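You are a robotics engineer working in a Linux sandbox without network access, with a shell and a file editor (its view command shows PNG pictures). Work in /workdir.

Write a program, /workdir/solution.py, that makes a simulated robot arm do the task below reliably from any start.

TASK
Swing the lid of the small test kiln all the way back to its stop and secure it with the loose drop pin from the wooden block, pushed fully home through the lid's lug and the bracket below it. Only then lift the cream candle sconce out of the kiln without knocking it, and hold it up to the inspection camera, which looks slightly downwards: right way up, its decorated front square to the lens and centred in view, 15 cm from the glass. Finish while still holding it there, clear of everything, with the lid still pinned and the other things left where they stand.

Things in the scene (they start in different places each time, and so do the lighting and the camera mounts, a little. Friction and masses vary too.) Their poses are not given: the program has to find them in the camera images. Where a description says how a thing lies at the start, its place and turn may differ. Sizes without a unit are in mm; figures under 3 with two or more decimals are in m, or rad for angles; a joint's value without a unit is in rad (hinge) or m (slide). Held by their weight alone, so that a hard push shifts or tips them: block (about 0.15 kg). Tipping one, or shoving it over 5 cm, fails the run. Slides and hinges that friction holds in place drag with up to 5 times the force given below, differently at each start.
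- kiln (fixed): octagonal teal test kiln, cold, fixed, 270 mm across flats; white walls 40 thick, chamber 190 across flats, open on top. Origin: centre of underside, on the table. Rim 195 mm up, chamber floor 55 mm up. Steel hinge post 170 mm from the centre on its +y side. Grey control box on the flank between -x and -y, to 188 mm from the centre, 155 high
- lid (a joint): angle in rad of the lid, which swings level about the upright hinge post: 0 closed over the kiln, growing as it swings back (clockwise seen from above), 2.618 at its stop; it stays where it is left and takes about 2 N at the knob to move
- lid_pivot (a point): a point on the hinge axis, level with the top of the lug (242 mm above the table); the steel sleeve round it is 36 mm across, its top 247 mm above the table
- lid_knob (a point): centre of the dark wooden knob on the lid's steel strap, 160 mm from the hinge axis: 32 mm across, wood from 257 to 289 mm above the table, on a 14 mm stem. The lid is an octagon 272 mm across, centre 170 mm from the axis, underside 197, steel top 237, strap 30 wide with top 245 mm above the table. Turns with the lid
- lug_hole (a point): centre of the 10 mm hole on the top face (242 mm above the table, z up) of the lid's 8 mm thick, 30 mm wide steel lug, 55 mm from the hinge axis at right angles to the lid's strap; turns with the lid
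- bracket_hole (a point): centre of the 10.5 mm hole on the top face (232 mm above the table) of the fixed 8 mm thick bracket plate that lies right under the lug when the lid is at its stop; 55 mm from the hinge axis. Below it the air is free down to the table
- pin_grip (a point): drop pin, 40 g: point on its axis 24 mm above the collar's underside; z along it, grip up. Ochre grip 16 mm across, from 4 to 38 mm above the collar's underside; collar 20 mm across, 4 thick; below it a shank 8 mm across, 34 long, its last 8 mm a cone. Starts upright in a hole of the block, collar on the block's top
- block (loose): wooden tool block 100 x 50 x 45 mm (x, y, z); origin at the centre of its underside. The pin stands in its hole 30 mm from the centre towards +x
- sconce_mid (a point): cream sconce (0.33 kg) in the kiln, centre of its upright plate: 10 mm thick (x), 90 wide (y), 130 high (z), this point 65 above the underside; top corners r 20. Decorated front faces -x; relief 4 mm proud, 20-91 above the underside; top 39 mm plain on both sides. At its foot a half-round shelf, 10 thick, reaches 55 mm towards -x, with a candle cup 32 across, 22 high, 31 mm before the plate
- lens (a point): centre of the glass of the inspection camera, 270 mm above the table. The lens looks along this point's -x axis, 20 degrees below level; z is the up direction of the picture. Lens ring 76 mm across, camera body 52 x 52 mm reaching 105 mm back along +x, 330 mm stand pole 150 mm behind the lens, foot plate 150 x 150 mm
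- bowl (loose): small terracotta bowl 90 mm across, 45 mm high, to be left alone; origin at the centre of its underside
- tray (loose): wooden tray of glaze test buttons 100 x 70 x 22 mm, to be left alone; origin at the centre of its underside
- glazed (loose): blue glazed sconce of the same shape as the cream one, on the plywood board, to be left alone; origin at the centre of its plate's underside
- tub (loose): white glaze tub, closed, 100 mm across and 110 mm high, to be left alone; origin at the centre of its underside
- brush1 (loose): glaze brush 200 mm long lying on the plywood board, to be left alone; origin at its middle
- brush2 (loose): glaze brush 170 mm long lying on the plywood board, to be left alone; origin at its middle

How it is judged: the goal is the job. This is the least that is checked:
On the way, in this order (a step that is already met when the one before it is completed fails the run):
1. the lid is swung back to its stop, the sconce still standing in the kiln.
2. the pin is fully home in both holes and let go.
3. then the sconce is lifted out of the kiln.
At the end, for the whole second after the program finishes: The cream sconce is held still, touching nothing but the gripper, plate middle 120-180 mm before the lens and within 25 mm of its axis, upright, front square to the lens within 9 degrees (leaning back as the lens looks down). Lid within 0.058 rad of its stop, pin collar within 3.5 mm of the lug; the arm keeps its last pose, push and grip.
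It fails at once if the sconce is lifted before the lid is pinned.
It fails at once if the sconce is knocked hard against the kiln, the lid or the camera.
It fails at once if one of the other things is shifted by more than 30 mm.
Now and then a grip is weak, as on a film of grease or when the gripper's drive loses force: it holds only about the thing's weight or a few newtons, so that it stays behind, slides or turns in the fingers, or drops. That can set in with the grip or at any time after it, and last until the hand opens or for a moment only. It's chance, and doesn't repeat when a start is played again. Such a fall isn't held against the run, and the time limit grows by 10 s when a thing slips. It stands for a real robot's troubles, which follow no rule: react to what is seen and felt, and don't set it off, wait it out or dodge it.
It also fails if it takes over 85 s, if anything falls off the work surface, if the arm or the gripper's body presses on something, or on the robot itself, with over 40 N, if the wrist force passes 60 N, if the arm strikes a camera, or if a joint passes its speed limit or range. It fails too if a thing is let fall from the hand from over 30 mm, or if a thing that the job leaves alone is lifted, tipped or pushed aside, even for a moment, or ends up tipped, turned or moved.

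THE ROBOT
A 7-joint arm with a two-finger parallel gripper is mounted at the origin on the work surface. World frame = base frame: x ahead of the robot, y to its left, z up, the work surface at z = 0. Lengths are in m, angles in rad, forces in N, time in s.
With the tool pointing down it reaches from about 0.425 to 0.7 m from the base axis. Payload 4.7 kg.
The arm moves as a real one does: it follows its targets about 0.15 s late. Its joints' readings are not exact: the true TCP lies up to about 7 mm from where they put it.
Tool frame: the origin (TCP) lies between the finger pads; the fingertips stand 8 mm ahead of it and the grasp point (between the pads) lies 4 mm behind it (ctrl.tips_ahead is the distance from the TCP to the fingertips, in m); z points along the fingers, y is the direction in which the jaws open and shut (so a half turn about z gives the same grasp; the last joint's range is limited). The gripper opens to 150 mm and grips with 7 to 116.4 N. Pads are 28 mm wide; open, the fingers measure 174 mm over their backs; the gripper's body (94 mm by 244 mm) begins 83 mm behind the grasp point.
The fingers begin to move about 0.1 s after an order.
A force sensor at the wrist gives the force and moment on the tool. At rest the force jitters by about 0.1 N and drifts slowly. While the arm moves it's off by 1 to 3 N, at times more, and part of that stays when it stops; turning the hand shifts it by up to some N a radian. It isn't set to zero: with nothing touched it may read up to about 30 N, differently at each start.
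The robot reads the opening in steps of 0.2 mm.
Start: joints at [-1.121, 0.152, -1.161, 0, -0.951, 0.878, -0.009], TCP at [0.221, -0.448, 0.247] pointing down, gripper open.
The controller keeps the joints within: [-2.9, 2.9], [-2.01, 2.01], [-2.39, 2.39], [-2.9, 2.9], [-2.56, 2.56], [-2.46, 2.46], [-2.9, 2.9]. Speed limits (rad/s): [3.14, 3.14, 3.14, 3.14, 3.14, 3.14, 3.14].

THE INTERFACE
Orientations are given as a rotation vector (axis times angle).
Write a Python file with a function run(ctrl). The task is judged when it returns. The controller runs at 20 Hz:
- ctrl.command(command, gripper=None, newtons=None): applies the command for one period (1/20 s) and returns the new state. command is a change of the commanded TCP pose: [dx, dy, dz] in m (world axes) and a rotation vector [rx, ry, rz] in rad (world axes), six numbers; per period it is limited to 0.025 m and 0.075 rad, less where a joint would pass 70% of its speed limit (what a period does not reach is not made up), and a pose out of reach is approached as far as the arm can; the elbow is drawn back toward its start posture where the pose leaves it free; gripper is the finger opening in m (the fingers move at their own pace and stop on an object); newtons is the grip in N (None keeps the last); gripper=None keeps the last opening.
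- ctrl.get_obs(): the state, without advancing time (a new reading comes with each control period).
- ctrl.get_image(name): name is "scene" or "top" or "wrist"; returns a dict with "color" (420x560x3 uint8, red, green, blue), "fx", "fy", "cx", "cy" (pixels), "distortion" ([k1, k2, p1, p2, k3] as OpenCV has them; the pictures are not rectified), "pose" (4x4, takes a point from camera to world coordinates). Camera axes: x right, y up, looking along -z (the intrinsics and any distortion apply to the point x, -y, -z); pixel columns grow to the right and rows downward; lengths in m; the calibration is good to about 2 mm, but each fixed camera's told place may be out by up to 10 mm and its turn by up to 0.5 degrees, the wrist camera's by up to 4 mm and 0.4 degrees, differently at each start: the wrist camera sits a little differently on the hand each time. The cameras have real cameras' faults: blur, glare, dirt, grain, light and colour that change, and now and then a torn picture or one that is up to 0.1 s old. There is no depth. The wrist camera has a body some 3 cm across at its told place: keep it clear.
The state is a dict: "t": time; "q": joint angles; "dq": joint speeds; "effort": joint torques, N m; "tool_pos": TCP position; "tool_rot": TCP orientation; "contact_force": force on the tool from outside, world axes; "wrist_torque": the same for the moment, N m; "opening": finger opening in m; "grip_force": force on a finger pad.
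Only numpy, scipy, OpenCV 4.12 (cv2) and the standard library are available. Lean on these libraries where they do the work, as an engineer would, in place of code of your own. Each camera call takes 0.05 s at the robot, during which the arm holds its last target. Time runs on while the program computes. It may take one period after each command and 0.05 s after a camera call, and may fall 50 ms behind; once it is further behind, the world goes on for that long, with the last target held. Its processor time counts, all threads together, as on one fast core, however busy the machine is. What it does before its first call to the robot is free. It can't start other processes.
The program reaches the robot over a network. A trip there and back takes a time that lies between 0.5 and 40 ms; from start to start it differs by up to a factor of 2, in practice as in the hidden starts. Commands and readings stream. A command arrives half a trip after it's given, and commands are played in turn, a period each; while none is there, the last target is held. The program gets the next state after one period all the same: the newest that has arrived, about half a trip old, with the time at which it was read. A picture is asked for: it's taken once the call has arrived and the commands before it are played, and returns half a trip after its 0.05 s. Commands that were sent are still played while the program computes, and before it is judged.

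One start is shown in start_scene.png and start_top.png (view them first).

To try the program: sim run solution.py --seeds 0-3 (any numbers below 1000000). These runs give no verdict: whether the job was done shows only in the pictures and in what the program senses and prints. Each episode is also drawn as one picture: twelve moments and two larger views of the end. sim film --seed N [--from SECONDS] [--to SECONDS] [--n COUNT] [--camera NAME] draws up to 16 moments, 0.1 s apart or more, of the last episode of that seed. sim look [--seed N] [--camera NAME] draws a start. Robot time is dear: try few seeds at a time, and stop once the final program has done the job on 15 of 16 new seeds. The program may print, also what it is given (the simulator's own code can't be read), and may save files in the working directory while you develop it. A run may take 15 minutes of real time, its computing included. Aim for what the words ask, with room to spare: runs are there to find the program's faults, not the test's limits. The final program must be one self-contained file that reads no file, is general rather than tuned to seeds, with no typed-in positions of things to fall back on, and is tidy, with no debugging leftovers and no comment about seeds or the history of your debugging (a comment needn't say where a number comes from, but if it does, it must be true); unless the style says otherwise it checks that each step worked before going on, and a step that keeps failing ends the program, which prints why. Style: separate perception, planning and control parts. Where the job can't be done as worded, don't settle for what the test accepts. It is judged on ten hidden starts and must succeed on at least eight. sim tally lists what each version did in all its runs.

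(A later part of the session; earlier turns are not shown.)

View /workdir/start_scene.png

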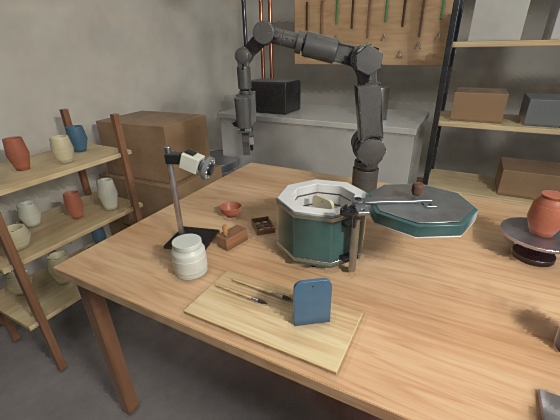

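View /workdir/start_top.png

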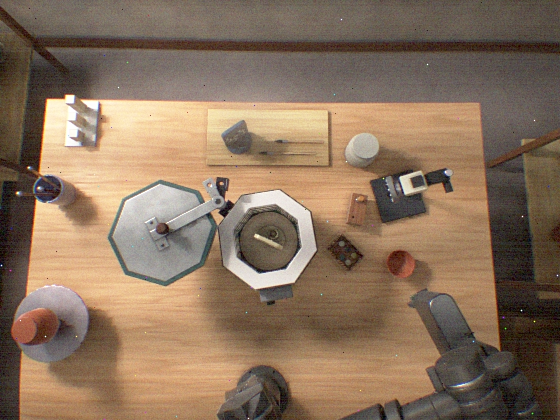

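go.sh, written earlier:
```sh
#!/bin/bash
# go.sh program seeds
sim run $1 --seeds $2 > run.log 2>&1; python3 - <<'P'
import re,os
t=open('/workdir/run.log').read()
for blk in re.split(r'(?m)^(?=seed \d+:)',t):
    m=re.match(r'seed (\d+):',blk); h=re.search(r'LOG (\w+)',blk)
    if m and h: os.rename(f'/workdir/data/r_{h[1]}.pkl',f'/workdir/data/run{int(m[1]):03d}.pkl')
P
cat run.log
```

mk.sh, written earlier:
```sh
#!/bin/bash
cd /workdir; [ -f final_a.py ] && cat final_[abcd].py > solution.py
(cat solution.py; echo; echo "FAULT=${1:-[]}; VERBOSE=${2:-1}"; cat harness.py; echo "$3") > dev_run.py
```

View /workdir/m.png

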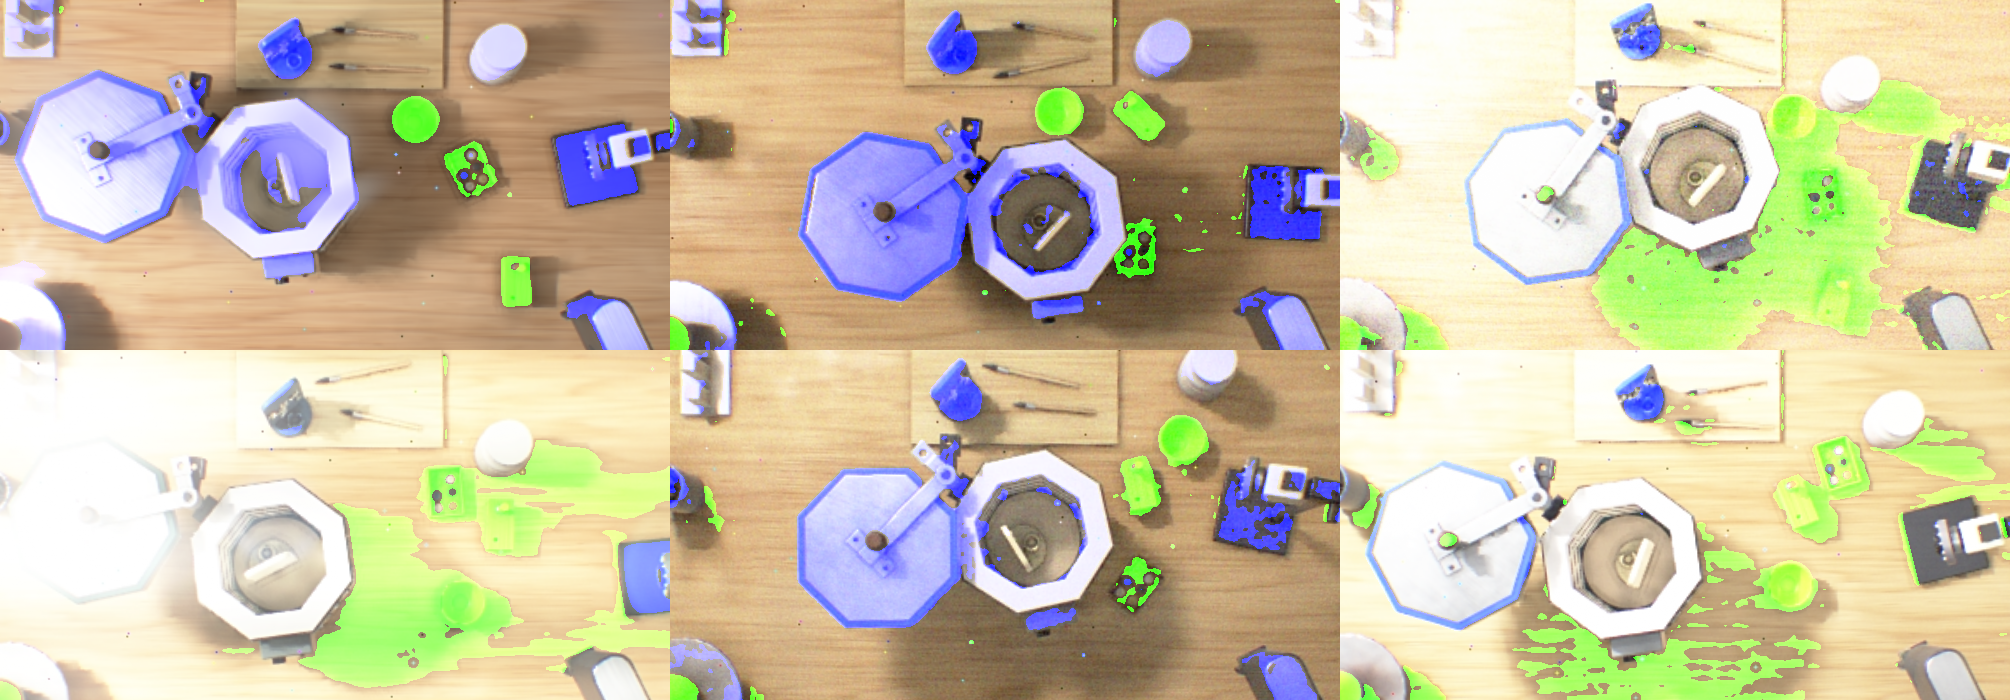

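```bash
cd /workdir && cat mk.sh go.sh harness.py && wc -l final_*.py && cat final_a.py
```

```bash
cd /workdir && cat final_b.py
```

```bash
cd /workdir && cat final_c.py
```

```bash
cd /workdir && cat final_d.py
```

```text
#!/bin/bash
cd /workdir; [ -f final_a.py ] && cat final_[abcd].py > solution.py
(cat solution.py; echo; echo "FAULT=${1:-[]}; VERBOSE=${2:-1}"; cat harness.py; echo "$3") > dev_run.py
#!/bin/bash
# go.sh program seeds
sim run $1 --seeds $2 > run.log 2>&1; python3 - <<'P'
import re,os
t=open('/workdir/run.log').read()
for blk in re.split(r'(?m)^(?=seed \d+:)',t):
    m=re.match(r'seed (\d+):',blk); h=re.search(r'LOG (\w+)',blk)
    if m and h: os.rename(f'/workdir/data/r_{h[1]}.pkl',f'/workdir/data/run{int(m[1]):03d}.pkl')
P
cat run.log


NOTES=[]; _T=[0]
class _Rec:
    def __init__(s,c): s.c=c; s.L=[]; s.I=[]; s.tips_ahead=c.tips_ahead; s.t0=None; s.fired=None
    def command(s,d,gripper=None,newtons=None):
        o=s.c.get_obs()
        if FAULT:
            force,delay,kind=FAULT[s.h%len(FAULT)]
            if s.t0 is None and newtons==force and o['grip_force']>.95*force: s.t0=o['t']
            if s.fired is None and s.t0 is not None and o['t']>s.t0+delay and gripper==0 and newtons==force: s.fired=o['t']; s.w=o['opening']; print('INJECT',force,delay,kind,o['t'],o['tool_pos'])
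            if s.fired is not None and o['t']<s.fired+.35 and kind=='drop': gripper=s.w+.008
        o=s.c.command(d,gripper=gripper,newtons=newtons); s.L.append((o,np.array(d),gripper,newtons)); _T[0]=o['t']
        if FAULT and kind=='weak' and s.fired is not None and o['t']<s.fired+.6: o=dict(o,grip_force=o['grip_force']*.5)
        return o
    def get_obs(s): return s.c.get_obs()
    def get_image(s,n):
        i=s.c.get_image(n); s.I.append((n,s.c.get_obs(),i)); s.h=int(abs(s.I[0][2]['pose'][0,3])*1e6); return i
def _spy(name,outline,vi=0):
    f=globals()[name]
    def g(*a):
        r=f(*a); vs=a[0] if isinstance(a[0],list) else [a[0]]
        for v in vs: NOTES.append((name.replace('locate_',''),v,outline(r[0],a)))
        x=r[0]
        if isinstance(x,np.ndarray) and x.shape==(4,4): x=np.r_[x[:3,3],azimuth(x[:3,0]),x[2,2]]
        if VERBOSE: print(f'        [{_T[0]:.1f} {name} {np.array(x)} {r[1]:.2f}]')
        return r
    globals()[name]=g
_spy('locate',lambda r,a:a[1].at(level_pose(*r)))
_spy('locate_kiln',lambda r,a:kiln_model(r))
_spy('locate_pin_in_block',lambda r,a:PIN.at(r))
_spy('locate_pin_in_lug',lambda r,a:PIN.at(lid_frame(a[1],a[1][4])@pose((LUG_ARM,0,LUG_TOP+r[0]))))
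_spy('locate_sconce_in_kiln',lambda r,a:SCONCE_FROM_ABOVE.at(r))
_spy('locate_lying',lambda r,a:a[1].at(r))
_spy('measure_slip',lambda r,a:SCONCE.at(a[1]@slipped(a[2],r)))
def _say(cls,name):
    f=getattr(cls,name)
    def g(s,*a):
        r=f(s,*a); print(f'        [{_T[0]:.1f} {name} {np.round(r,4)}]'); return r
    setattr(cls,name,g)
_say(Job,'insert_pin');_say(Job,'press_pin');_say(Job,'search_bench')
_run=run
def run(ctrl):
    import pickle,hashlib,traceback
    np.set_printoptions(precision=4,suppress=True,linewidth=170)
    r=_Rec(ctrl)
    try: _run(r)
    except Exception: print(traceback.format_exc())
    h=hashlib.md5(r.I[0][2]['pose'].tobytes()).hexdigest()[:6]
    print('LOG',h,'t=%.1f'%ctrl.get_obs()['t'])
    for k,(n,v,o) in enumerate(NOTES):
        NOTES[k]=(n,dict(color=v.colour,pose=v.frame,fx=v.focal[0],fy=v.focal[1],cx=v.centre[0],cy=v.centre[1],distortion=v.distortion),v.usable,(o.points,o.vectors,o.tone))
    pickle.dump((r.L,r.I,NOTES),open(f'/workdir/data/r_{h}.pkl','wb'))
  464 final_a.py
  257 final_b.py
  366 final_c.py
  422 final_d.py
 1509 total
"""Open and pin the kiln's lid, then show the cream sconce to the inspection camera.

Perception fits edge models of the things to the pictures, planning picks hand poses that
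are reachable and clear, control moves the arm under force guard, and the job ties them up.
Lengths are in m, angles in rad, forces in N; poses are 4x4 matrices.
"""
from dataclasses import dataclass

import cv2
import numpy as np
from scipy.optimize import least_squares
from scipy.spatial.transform import Rotation

cv2.setNumThreads(1)

X, Y, Z = np.eye(3)

LID_STOP = 2.618
HINGE_OFFSET = 0.170
KNOB_ARM, KNOB_RADIUS = 0.160, 0.016
LUG_ARM, LUG_TOP = 0.055, 0.242
RIM_TOP, KILN_FLOOR = 0.195, 0.055
BLOCK_TOP, PIN_OFFSET = 0.045, 0.030
PIN_WIDTH, PIN_GRIP, PIN_SHANK, PIN_TOP = 0.016, 0.026, 0.034, 0.038
SPARE_HOLE = (-0.030, 0.010)
PLATE_THICKNESS, PLATE_WIDTH, PLATE_HEIGHT, PLATE_GRASP = 0.010, 0.090, 0.130, 0.116
LENS_HEIGHT, LENS_DIP, SHOW_DISTANCE = 0.270, np.radians(20), 0.150
GRASP_BEHIND_TCP = 0.004


class StepFailed(Exception):
    """A step of the job did not work; the message says why."""


class Setback(StepFailed):
    """A failure after which it is safe to open the hand and try again."""


# ---------------------------------------------------------------- geometry

def turn(vector):
    return Rotation.from_rotvec(vector).as_matrix()


def turn_between(start, end):
    return Rotation.from_matrix(end[:3, :3] @ start[:3, :3].T).as_rotvec()


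def pose(position=(0, 0, 0), rotation=(X, Y, Z)):
    matrix = np.eye(4)
    matrix[:3, :3], matrix[:3, 3] = rotation, position
    return matrix


def level_pose(x, y, z, yaw):
    c, s = np.cos(yaw), np.sin(yaw)
    return pose((x, y, z), [[c, -s, 0], [s, c, 0], [0, 0, 1]])


def shifted(frame, offset):
    return pose(offset) @ frame


def apply(frame, points):
    return np.asarray(points) @ frame[:3, :3].T + frame[:3, 3]


def unit(vectors):
    return vectors / (np.linalg.norm(vectors, axis=-1, keepdims=True) + 1e-12)


def heading(angle):
    return np.array([np.cos(angle), np.sin(angle), 0.0])


def azimuth(vector):
    return np.arctan2(vector[1], vector[0])


def wrap(angle):
    return (angle + np.pi) % (2 * np.pi) - np.pi


def angles(count, centre=0.0, half=np.pi):
    return centre + np.linspace(-half, half, count, endpoint=half < np.pi)


def level_distance(a, b):
    return np.linalg.norm(np.asarray(a)[..., :2] - np.asarray(b)[..., :2], axis=-1)


def arc(radius, centre=(0, 0), start=0.0, end=2 * np.pi, count=16):
    whole = np.isclose(end - start, 2 * np.pi)
    angles = np.linspace(start, end, count, endpoint=not whole)
    return np.asarray(centre) + radius * np.c_[np.cos(angles), np.sin(angles)]


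def octagon(across, centre=(0, 0)):
    return arc(across / 2 / np.cos(np.pi / 8), centre, np.pi / 8, 17 * np.pi / 8, 8)


def rectangle(x0, x1, y0, y1):
    return np.array([[x0, y0], [x1, y0], [x1, y1], [x0, y1]])


def box_points(low, high, step):
    axes = [np.linspace(a, b, int(np.ceil((b - a) / step)) + 1) for a, b in zip(low, high)]
    points = np.stack(np.meshgrid(*axes), axis=-1).reshape(-1, 3)
    return points[np.any(np.isclose(points, low) | np.isclose(points, high), axis=1)]


def lid_frame(hinge, angle):
    """Frame on the hinge axis with x along the lug and y along the strap.

    hinge is (x, y, z, yaw): the foot of the hinge axis and the kiln's turn."""
    return level_pose(*hinge[:3], hinge[3] + np.pi - angle)


def kiln_frame(hinge):
    return level_pose(*hinge[:4]) @ pose((0, -HINGE_OFFSET, 0))


def lens_frame(stand):
    """stand is (x, y, z, yaw) of the point on the table below the glass."""
    return level_pose(*stand) @ pose((0, 0, LENS_HEIGHT), turn(-LENS_DIP * Y))


def finger_points(opening):
    """Points on the fingers in the tool frame, one finger after the other."""
    profile = [(0.0, 0.008), (0.012, 0.008), (0.012, -0.022), (0.022, -0.05), (0.03, -0.08), (0.0, -0.05)]
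    return np.array([(x, sign * (opening / 2 + thick), z)
                     for sign in (1, -1) for x in (-0.014, 0.014) for thick, z in profile])


NOTHING = np.zeros((0, 3))
PIN_BODY = np.array([(0, 0, -PIN_SHANK), (0, 0, 0), (0, 0, PIN_TOP)])
SCONCE_BODY = np.vstack([box_points((-0.005, -0.045, 0), (0.005, 0.045, PLATE_HEIGHT), 0.045),
                         np.c_[arc(0.045, (-0.01, 0), np.pi / 2, 1.5 * np.pi, 5), np.zeros(5)]])


# ---------------------------------------------------------------- perception: edge models

BRIGHT, EITHER, DARK = 1, 0, -1


@dataclass
class Outline:
    """Samples along a thing's edges.

    vectors holds, per sample, the edge's tangent, the direction away from the thing and the
    normals of the two faces that meet there; tone says how the thing stands out."""
    points: np.ndarray
    vectors: np.ndarray
    tone: np.ndarray

    def __add__(self, other):
        return Outline(np.concatenate([self.points, other.points]),
                       np.concatenate([self.vectors, other.vectors]),
                       np.concatenate([self.tone, other.tone]))

    def __getitem__(self, index):
        return Outline(self.points[index], self.vectors[index], self.tone[index])

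    def at(self, frame):
        return Outline(apply(frame, self.points), self.vectors @ frame[:3, :3].T, self.tone)

    def silhouette(self, eye):
        """Which samples are on the silhouette from eye, and their outward normals."""
        sight = unit(self.points - eye)
        facing = np.einsum("nij,nj->ni", self.vectors[:, 2:], sight)
        across = np.cross(self.vectors[:, 0], sight)
        normal = unit(across) * np.sign(np.sum(across * self.vectors[:, 1], axis=1))[:, None]
        return (facing[:, 0] * facing[:, 1] < 0) & (np.linalg.norm(across, axis=1) > 0.3), normal


def edge(start, end, away, tone, step, faces=(Z, -Z)):
    start, end = np.asarray(start, float), np.asarray(end, float)
    count = max(1, round(np.linalg.norm(end - start) / step))
    points = start + np.outer((np.arange(count) + 0.5) / count, end - start)
    vectors = np.tile([unit(end - start), away, *faces], (count, 1, 1))
    return Outline(points, vectors, np.full(count, tone))


def joined(outlines):
    return sum(outlines[1:], outlines[0])


def sides(corners, closed=True):
    """(start, end, outward normal) along an anticlockwise polygon in the plane z = 0."""
    corners = np.c_[corners, np.zeros(len(corners))]
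    ends = np.roll(corners, -1, axis=0)
    pairs = list(zip(corners, ends))[:None if closed else -1]
    return [(a, b, unit(np.cross(b - a, Z))) for a, b in pairs]


def marking(corners, z, tone, step, closed=True):
    """A level polygon whose edges always show."""
    return joined([edge(a + z * Z, b + z * Z, n, tone, step) for a, b, n in sides(corners, closed)])


def prism(corners, low, high, tone, step):
    walls = sides(corners)
    edges = []
    for (a, b, n), (_, _, before) in zip(walls, walls[-1:] + walls[:-1]):
        edges += [edge(a + high * Z, b + high * Z, n + Z, tone, step, (n, Z)),
                  edge(a + low * Z, b + low * Z, n - Z, tone, step, (n, -Z)),
                  edge(a + low * Z, a + high * Z, n + before, tone, step, (n, before))]
    return joined(edges)


def rim_outline():
    return (marking(octagon(0.268), RIM_TOP, BRIGHT, 0.012)
            + marking(octagon(0.189), RIM_TOP, DARK, 0.012))


def fixture_outline():
    """Rim, control box and bracket, in the frame of the hinge."""
    kiln = kiln_frame((0, 0, 0, 0))
    box = marking([[0.145, -0.045], [0.178, -0.045], [0.178, 0.045], [0.145, 0.045]],
                  0.155, EITHER, 0.012, closed=False)
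    bracket = marking([[0.071, -0.015], [0.071, 0.015], [0.055, 0.015]], 0.232, DARK, 0.005, False)
    return (rim_outline().at(kiln) + box.at(kiln @ level_pose(0, 0, 0, -0.75 * np.pi))
            + bracket.at(lid_frame((0, 0, 0, 0), LID_STOP)))


def lug_outline():
    """Lug, its hole, the sleeve and the near end of the strap, in the frame of the lid."""
    tip = [[0.041, -0.015], [0.071, -0.015], [0.071, 0.015], [0.041, 0.015]]
    return (marking(tip, LUG_TOP, EITHER, 0.004, closed=False)
            + marking(arc(0.005, (LUG_ARM, 0), count=20), LUG_TOP, EITHER, 0.004)
            + marking(arc(0.018, (0, 0), np.pi, 1.8 * np.pi, 12), 0.247, BRIGHT, 0.004, False)
            + marking(arc(0.0100), 0.248, EITHER, 0.004)
            + edge((0.015, 0.02, 0.245), (0.015, 0.045, 0.245), X, BRIGHT, 0.004)
            + edge((-0.015, 0.02, 0.245), (-0.015, 0.045, 0.245), -X, BRIGHT, 0.004))


def lid_outline():
    centre = (0, HINGE_OFFSET)
    return (lug_outline()
            + marking(octagon(0.248, centre), 0.237, BRIGHT, 0.012)
            + prism(arc(KNOB_RADIUS, (0, KNOB_ARM)), 0.259, 0.287, DARK, 0.006)
            + edge((0.015, 0.05, 0.245), (0.015, 0.14, 0.245), X, EITHER, 0.012)
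            + edge((-0.015, 0.05, 0.245), (-0.015, 0.14, 0.245), -X, EITHER, 0.012))


def pin_outline():
    """The upright pin's grip, from the collar's underside."""
    round_top = arc(0.0078, count=20)
    return prism(round_top, 0.012, PIN_TOP, EITHER, 0.003) + marking(round_top, PIN_TOP, EITHER, 0.003)


def whole_pin_outline():
    parts = [(0.008, 0.004, PIN_TOP), (0.010, 0.0, 0.004), (0.004, -0.026, 0.0)]
    whole = joined([prism(arc(radius, count=12), low, high, EITHER, 0.002) for radius, low, high in parts])
    return whole[np.abs(whole.points[:, 2] - 0.002) > 0.0025]


def block_outline():
    top = rectangle(-0.05, 0.05, -0.025, 0.025)
    return (prism(top, 0, BLOCK_TOP, DARK, 0.005) + marking(top, BLOCK_TOP, EITHER, 0.005)
            + marking(arc(0.004, SPARE_HOLE, count=10), BLOCK_TOP, DARK, 0.005))


def plate_outline(tone, step):
    """The sconce's plate, from the centre of its underside."""
    profile = np.vstack([[[-0.045, 0.0], [0.045, 0.0]],
                         arc(0.02, (0.025, 0.11), 0, np.pi / 2, 5),
                         arc(0.02, (-0.025, 0.11), np.pi / 2, np.pi, 5)])
    return prism(profile, -0.005, 0.005, tone, step).at(pose(rotation=np.c_[Y, Z, X]))


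def whole_sconce_outline(step):
    shelf = np.vstack([[[-0.005, 0.045]], arc(0.045, (-0.010, 0), np.pi / 2, 1.5 * np.pi, 30), [[-0.005, -0.045]]])
    shelf = prism(shelf, 0, 0.010, EITHER, step)
    return plate_outline(EITHER, step) + shelf[shelf.points[:, 0] < -0.006]


def shelf_outline():
    return (marking(arc(0.045, (-0.010, 0), np.pi / 2, 1.5 * np.pi, 24), 0.010, EITHER, 0.006, False)
            + marking(arc(0.016, (-0.031, 0), count=20), 0.032, BRIGHT, 0.006)
            + marking(arc(0.0115, (-0.031, 0), count=16), 0.032, DARK, 0.006))


def stand_outline():
    """The inspection camera, from the point on the table below its glass."""
    lens = lens_frame((0, 0, 0, 0))
    along_axis = lens @ pose(rotation=np.c_[Y, Z, X])
    ring = prism(arc(0.038, count=24), 0.012, 0.025, EITHER, 0.008).at(along_axis)
    body = prism(rectangle(-0.025, 0.025, -0.025, 0.025), 0.046, 0.104, BRIGHT, 0.006).at(along_axis)
    label = marking(rectangle(0.071, 0.101, -0.014, 0.014), 0.034, DARK, 0.004).at(lens)
    foot = prism(rectangle(0.035, 0.185, -0.075, 0.075), 0, 0.010, DARK, 0.012)
    return ring + body + label + foot


def finger_outline():
    """The fully open fingers as the wrist camera sees them, in the tool frame."""
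    edges = []
    for side in (1, -1):
        back = [(0.078, 0.0025), (0.085, 0.0025), (0.085, -0.027), (0.0927, -0.050)]
        corners = [np.array([-0.0135, side * y, z]) for y, z in back]
        edges += [edge(a, b, -X, DARK, 0.0015, (X, -X)) for a, b in zip(corners, corners[1:])]
        edges += [edge((-0.012, side * 0.0748, 0.0025), (0.012, side * 0.0748, 0.0025),
                       -side * Y, DARK, 0.002),
                  edge((0.014, side * 0.077, -0.025), (0.014, side * 0.077, -0.033),
                       X, DARK, 0.0015, (X, -X))]
    return joined(edges)


# ---------------------------------------------------------------- perception: matching

GREY, BLUISH = (0.25, 0.5, 0.25), (0.0, 0.25, 0.75)


class View:
    """One picture with its camera; hidden marks the pixels that show the robot's own hand."""

    def __init__(self, shot, frame=None, hidden=None, weights=GREY):
        self.colour = shot["color"]
        self.frame = np.array(shot["pose"] if frame is None else frame)
        self.focal = np.array([shot["fx"], shot["fy"]])
        self.centre = np.array([shot["cx"], shot["cy"]])
        self.distortion = shot["distortion"]
        grey = cv2.medianBlur(self.colour, 3).astype(np.float32) @ np.float32(weights)
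        self.grey = cv2.GaussianBlur(grey, (0, 0), 0.6)
        self.floor = 0.15 * float(np.median(grey[::8, ::8])) + 4
        self.usable = np.zeros(grey.shape, np.uint8)
        self.usable[3:-3, 3:-3] = 1
        if hidden is not None:
            self.usable[hidden] = 0

    @property
    def eye(self):
        return self.frame[:3, 3]

    def project(self, points):
        local = (points - self.eye) @ self.frame[:3, :3]
        depth = np.maximum(-local[..., 2], 1e-3)
        x, y = local[..., 0] / depth, -local[..., 1] / depth
        k1, k2, p1, p2, k3 = self.distortion
        r2 = np.minimum(x * x + y * y, 1.0)
        radial = 1 + r2 * (k1 + r2 * (k2 + r2 * k3))
        bent = np.stack([x * radial + 2 * p1 * x * y + p2 * (r2 + 2 * x * x),
                         y * radial + 2 * p2 * x * y + p1 * (r2 + 2 * y * y)], axis=-1)
        return bent * self.focal + self.centre

    def sample(self, image, pixels, border=cv2.BORDER_REPLICATE):
        return cv2.remap(image, pixels.astype(np.float32), None, cv2.INTER_LINEAR, borderMode=border)

    def shows(self, pixels):
        return self.sample(self.usable, pixels, cv2.BORDER_CONSTANT) > 0

    def edges_near(self, outline, reach):
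        """Look up to reach pixels across each visible sample for the picture's edge.

        Returns the samples' indices, the edge pixels, their normals and their clearness (0-1)."""
        seen, normals = outline.silhouette(self.eye)
        pixels = self.project(outline.points)
        index = np.flatnonzero(seen & self.shows(pixels[None])[0])
        if not len(index):
            return index, np.zeros((0, 2)), np.zeros((0, 2)), np.zeros(0)
        pixels, points, tone = pixels[index], outline.points[index], outline.tone[index, None]
        along = unit(self.project(points + 1e-4 * outline.vectors[index, 0]) - pixels)
        across = along[:, ::-1] * [1, -1]
        outward = self.project(points + 1e-4 * normals[index]) - pixels
        across *= np.sign(np.sum(across * outward, axis=1))[:, None]
        steps = np.arange(-reach - 1.5, reach + 1.6, 0.5)
        line = pixels[:, None] + steps[:, None] * across[:, None]
        profile = np.mean([self.sample(self.grey, line + k * along[:, None]) for k in (-1, 0, 1)], axis=0)
        fall = profile[:, :-4] - profile[:, 4:]
        fall = np.where(tone == EITHER, np.abs(fall), np.maximum(fall * tone, 0))
        steps = steps[2:-2]
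        peak = (fall[:, 1:-1] >= fall[:, :-2]) & (fall[:, 1:-1] > fall[:, 2:])
        merit = np.sqrt(fall[:, 1:-1]) * peak * np.exp(-0.5 * (steps[1:-1] / reach) ** 2)
        best, rows = np.argmax(merit, axis=1) + 1, np.arange(len(index))
        left, top, right = (fall[rows, best + k] for k in (-1, 0, 1))
        offset = steps[best] + 0.25 * np.clip((right - left) / (2 * top - left - right + 1e-6), -1, 1)
        contrast = top * peak[rows, best - 1] / (profile[rows, best + 2] + self.floor)
        return index, pixels + offset[:, None] * across, across, contrast ** 2 / (contrast ** 2 + 0.06 ** 2)

    def support(self, outline):
        """How much of the outline (0-1) lies on clear edges of the picture."""
        index, found, _, clear = self.edges_near(outline, 2)
        if len(index) < 8:
            return 0.0
        miss = np.linalg.norm(found - self.project(outline.points[index]), axis=1)
        return float(np.mean(clear * np.exp(-0.5 * (miss / 1.0) ** 2)))


def refine(views, model, start, spread, reaches=(4, 3, 2, 2)):
    """Fit the parameters of model (parameters -> Outline) to the edges in the views.

    spread is how far each parameter may be from start. Returns parameters and support."""
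    start, spread = np.array(start, float), np.array(spread, float)
    change = np.zeros(len(start))

    def misfit(scaled, matches, scale):
        points = model(start + scaled * spread).points
        terms = [scaled]
        for view, (index, found, across, clear) in zip(views, matches):
            miss = np.sum((view.project(points[index]) - found) * across, axis=1)
            terms.append(clear * np.sign(miss) * scale * np.sqrt(np.log1p((miss / scale) ** 2)))
        return np.concatenate(terms)

    for reach in reaches:
        outline = model(start + change * spread)
        matches = [view.edges_near(outline, reach) for view in views]
        change = least_squares(misfit, change, args=(matches, 0.3 * reach), max_nfev=4).x
    fitted = start + change * spread
    return fitted, float(np.mean([view.support(model(fitted)) for view in views]))


def search(view, outline, centre, half, yaws, cell, count=1):
    """The count best places (x, y, z, yaw) of a level thing in a window round centre."""
    centre, bins = np.asarray(centre, float), 16
    span = np.ceil(np.broadcast_to(half, 2) / cell).astype(int)
    margin = int(np.linalg.norm(outline.points[:, :2], axis=1).max() / cell) + 6
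    gx, gy = (np.arange(-n - margin, n + margin + 1) * cell for n in span)
    grid = centre + np.stack(np.meshgrid(gx, gy, [0.0], indexing="ij"), axis=-1)[:, :, 0]
    pixel_size = (view.eye[2] - centre[2] - outline.points[:, 2].mean()) / view.focal[0]
    shade = cv2.GaussianBlur(np.log(view.grey + view.floor), (0, 0), 0.5 * cell / pixel_size)
    slopes, responses = {}, {}

    def response(height, direction, toned):
        if height not in slopes:
            pixels = view.project(grid + height * Z)
            slope = -np.stack(np.gradient(view.sample(shade, pixels)), axis=-1)
            slope /= np.sqrt(np.sum(slope ** 2, axis=-1, keepdims=True) + 0.05 ** 2)
            slopes[height] = (slope * view.shows(pixels)[..., None]).astype(np.float32)
        if (height, direction, toned) not in responses:
            normal = heading(2 * np.pi * direction / bins)[:2].astype(np.float32)
            across, along = slopes[height] @ normal, slopes[height] @ (normal[::-1] * np.float32([1, -1]))
            responses[height, direction, toned] = np.maximum(
                (across if toned else np.abs(across)) - np.abs(along), 0)
        return responses[height, direction, toned]

    scores = np.zeros((len(yaws), *(2 * span + 1)), np.float32)
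    for score, yaw in zip(scores, yaws):
        placed = outline.at(level_pose(*centre, yaw))
        seen, normals = placed.silhouette(view.eye)
        points, normals, tones = placed.points[seen], normals[seen], placed.tone[seen]
        heights = np.round((points[:, 2] - centre[2]) / 0.02) * 0.02
        sight = points - view.eye
        flat = view.eye + sight * ((centre[2] + heights - view.eye[2]) / sight[:, 2])[:, None]
        cells = np.clip(np.round((flat - centre)[:, :2] / cell).astype(int) + margin, 0, 2 * margin)
        angles = np.arctan2(normals[:, 1], normals[:, 0]) + np.pi * (tones == DARK)
        directions = np.round(angles * bins / (2 * np.pi)).astype(int) % bins
        for (i, j), height, direction, tone in zip(cells, heights, directions, tones):
            score += response(height, direction, tone != EITHER)[i:i + score.shape[0], j:j + score.shape[1]]
        score /= len(points)
    places = []
    for _ in range(count):
        k, i, j = np.unravel_index(np.argmax(scores), scores.shape)
        places.append(np.r_[centre + cell * np.array([i - span[0], j - span[1], 0]), yaws[k]])
        near = np.abs(wrap(np.asarray(yaws) - yaws[k])) < 0.6
        scores[near, max(i - 6, 0):i + 7, max(j - 6, 0):j + 7] = 0
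    return places


def best_of(fits):
    return max(fits, key=lambda fit: fit[1])


def level_model(outline):
    return lambda place: outline.at(level_pose(*place))
```

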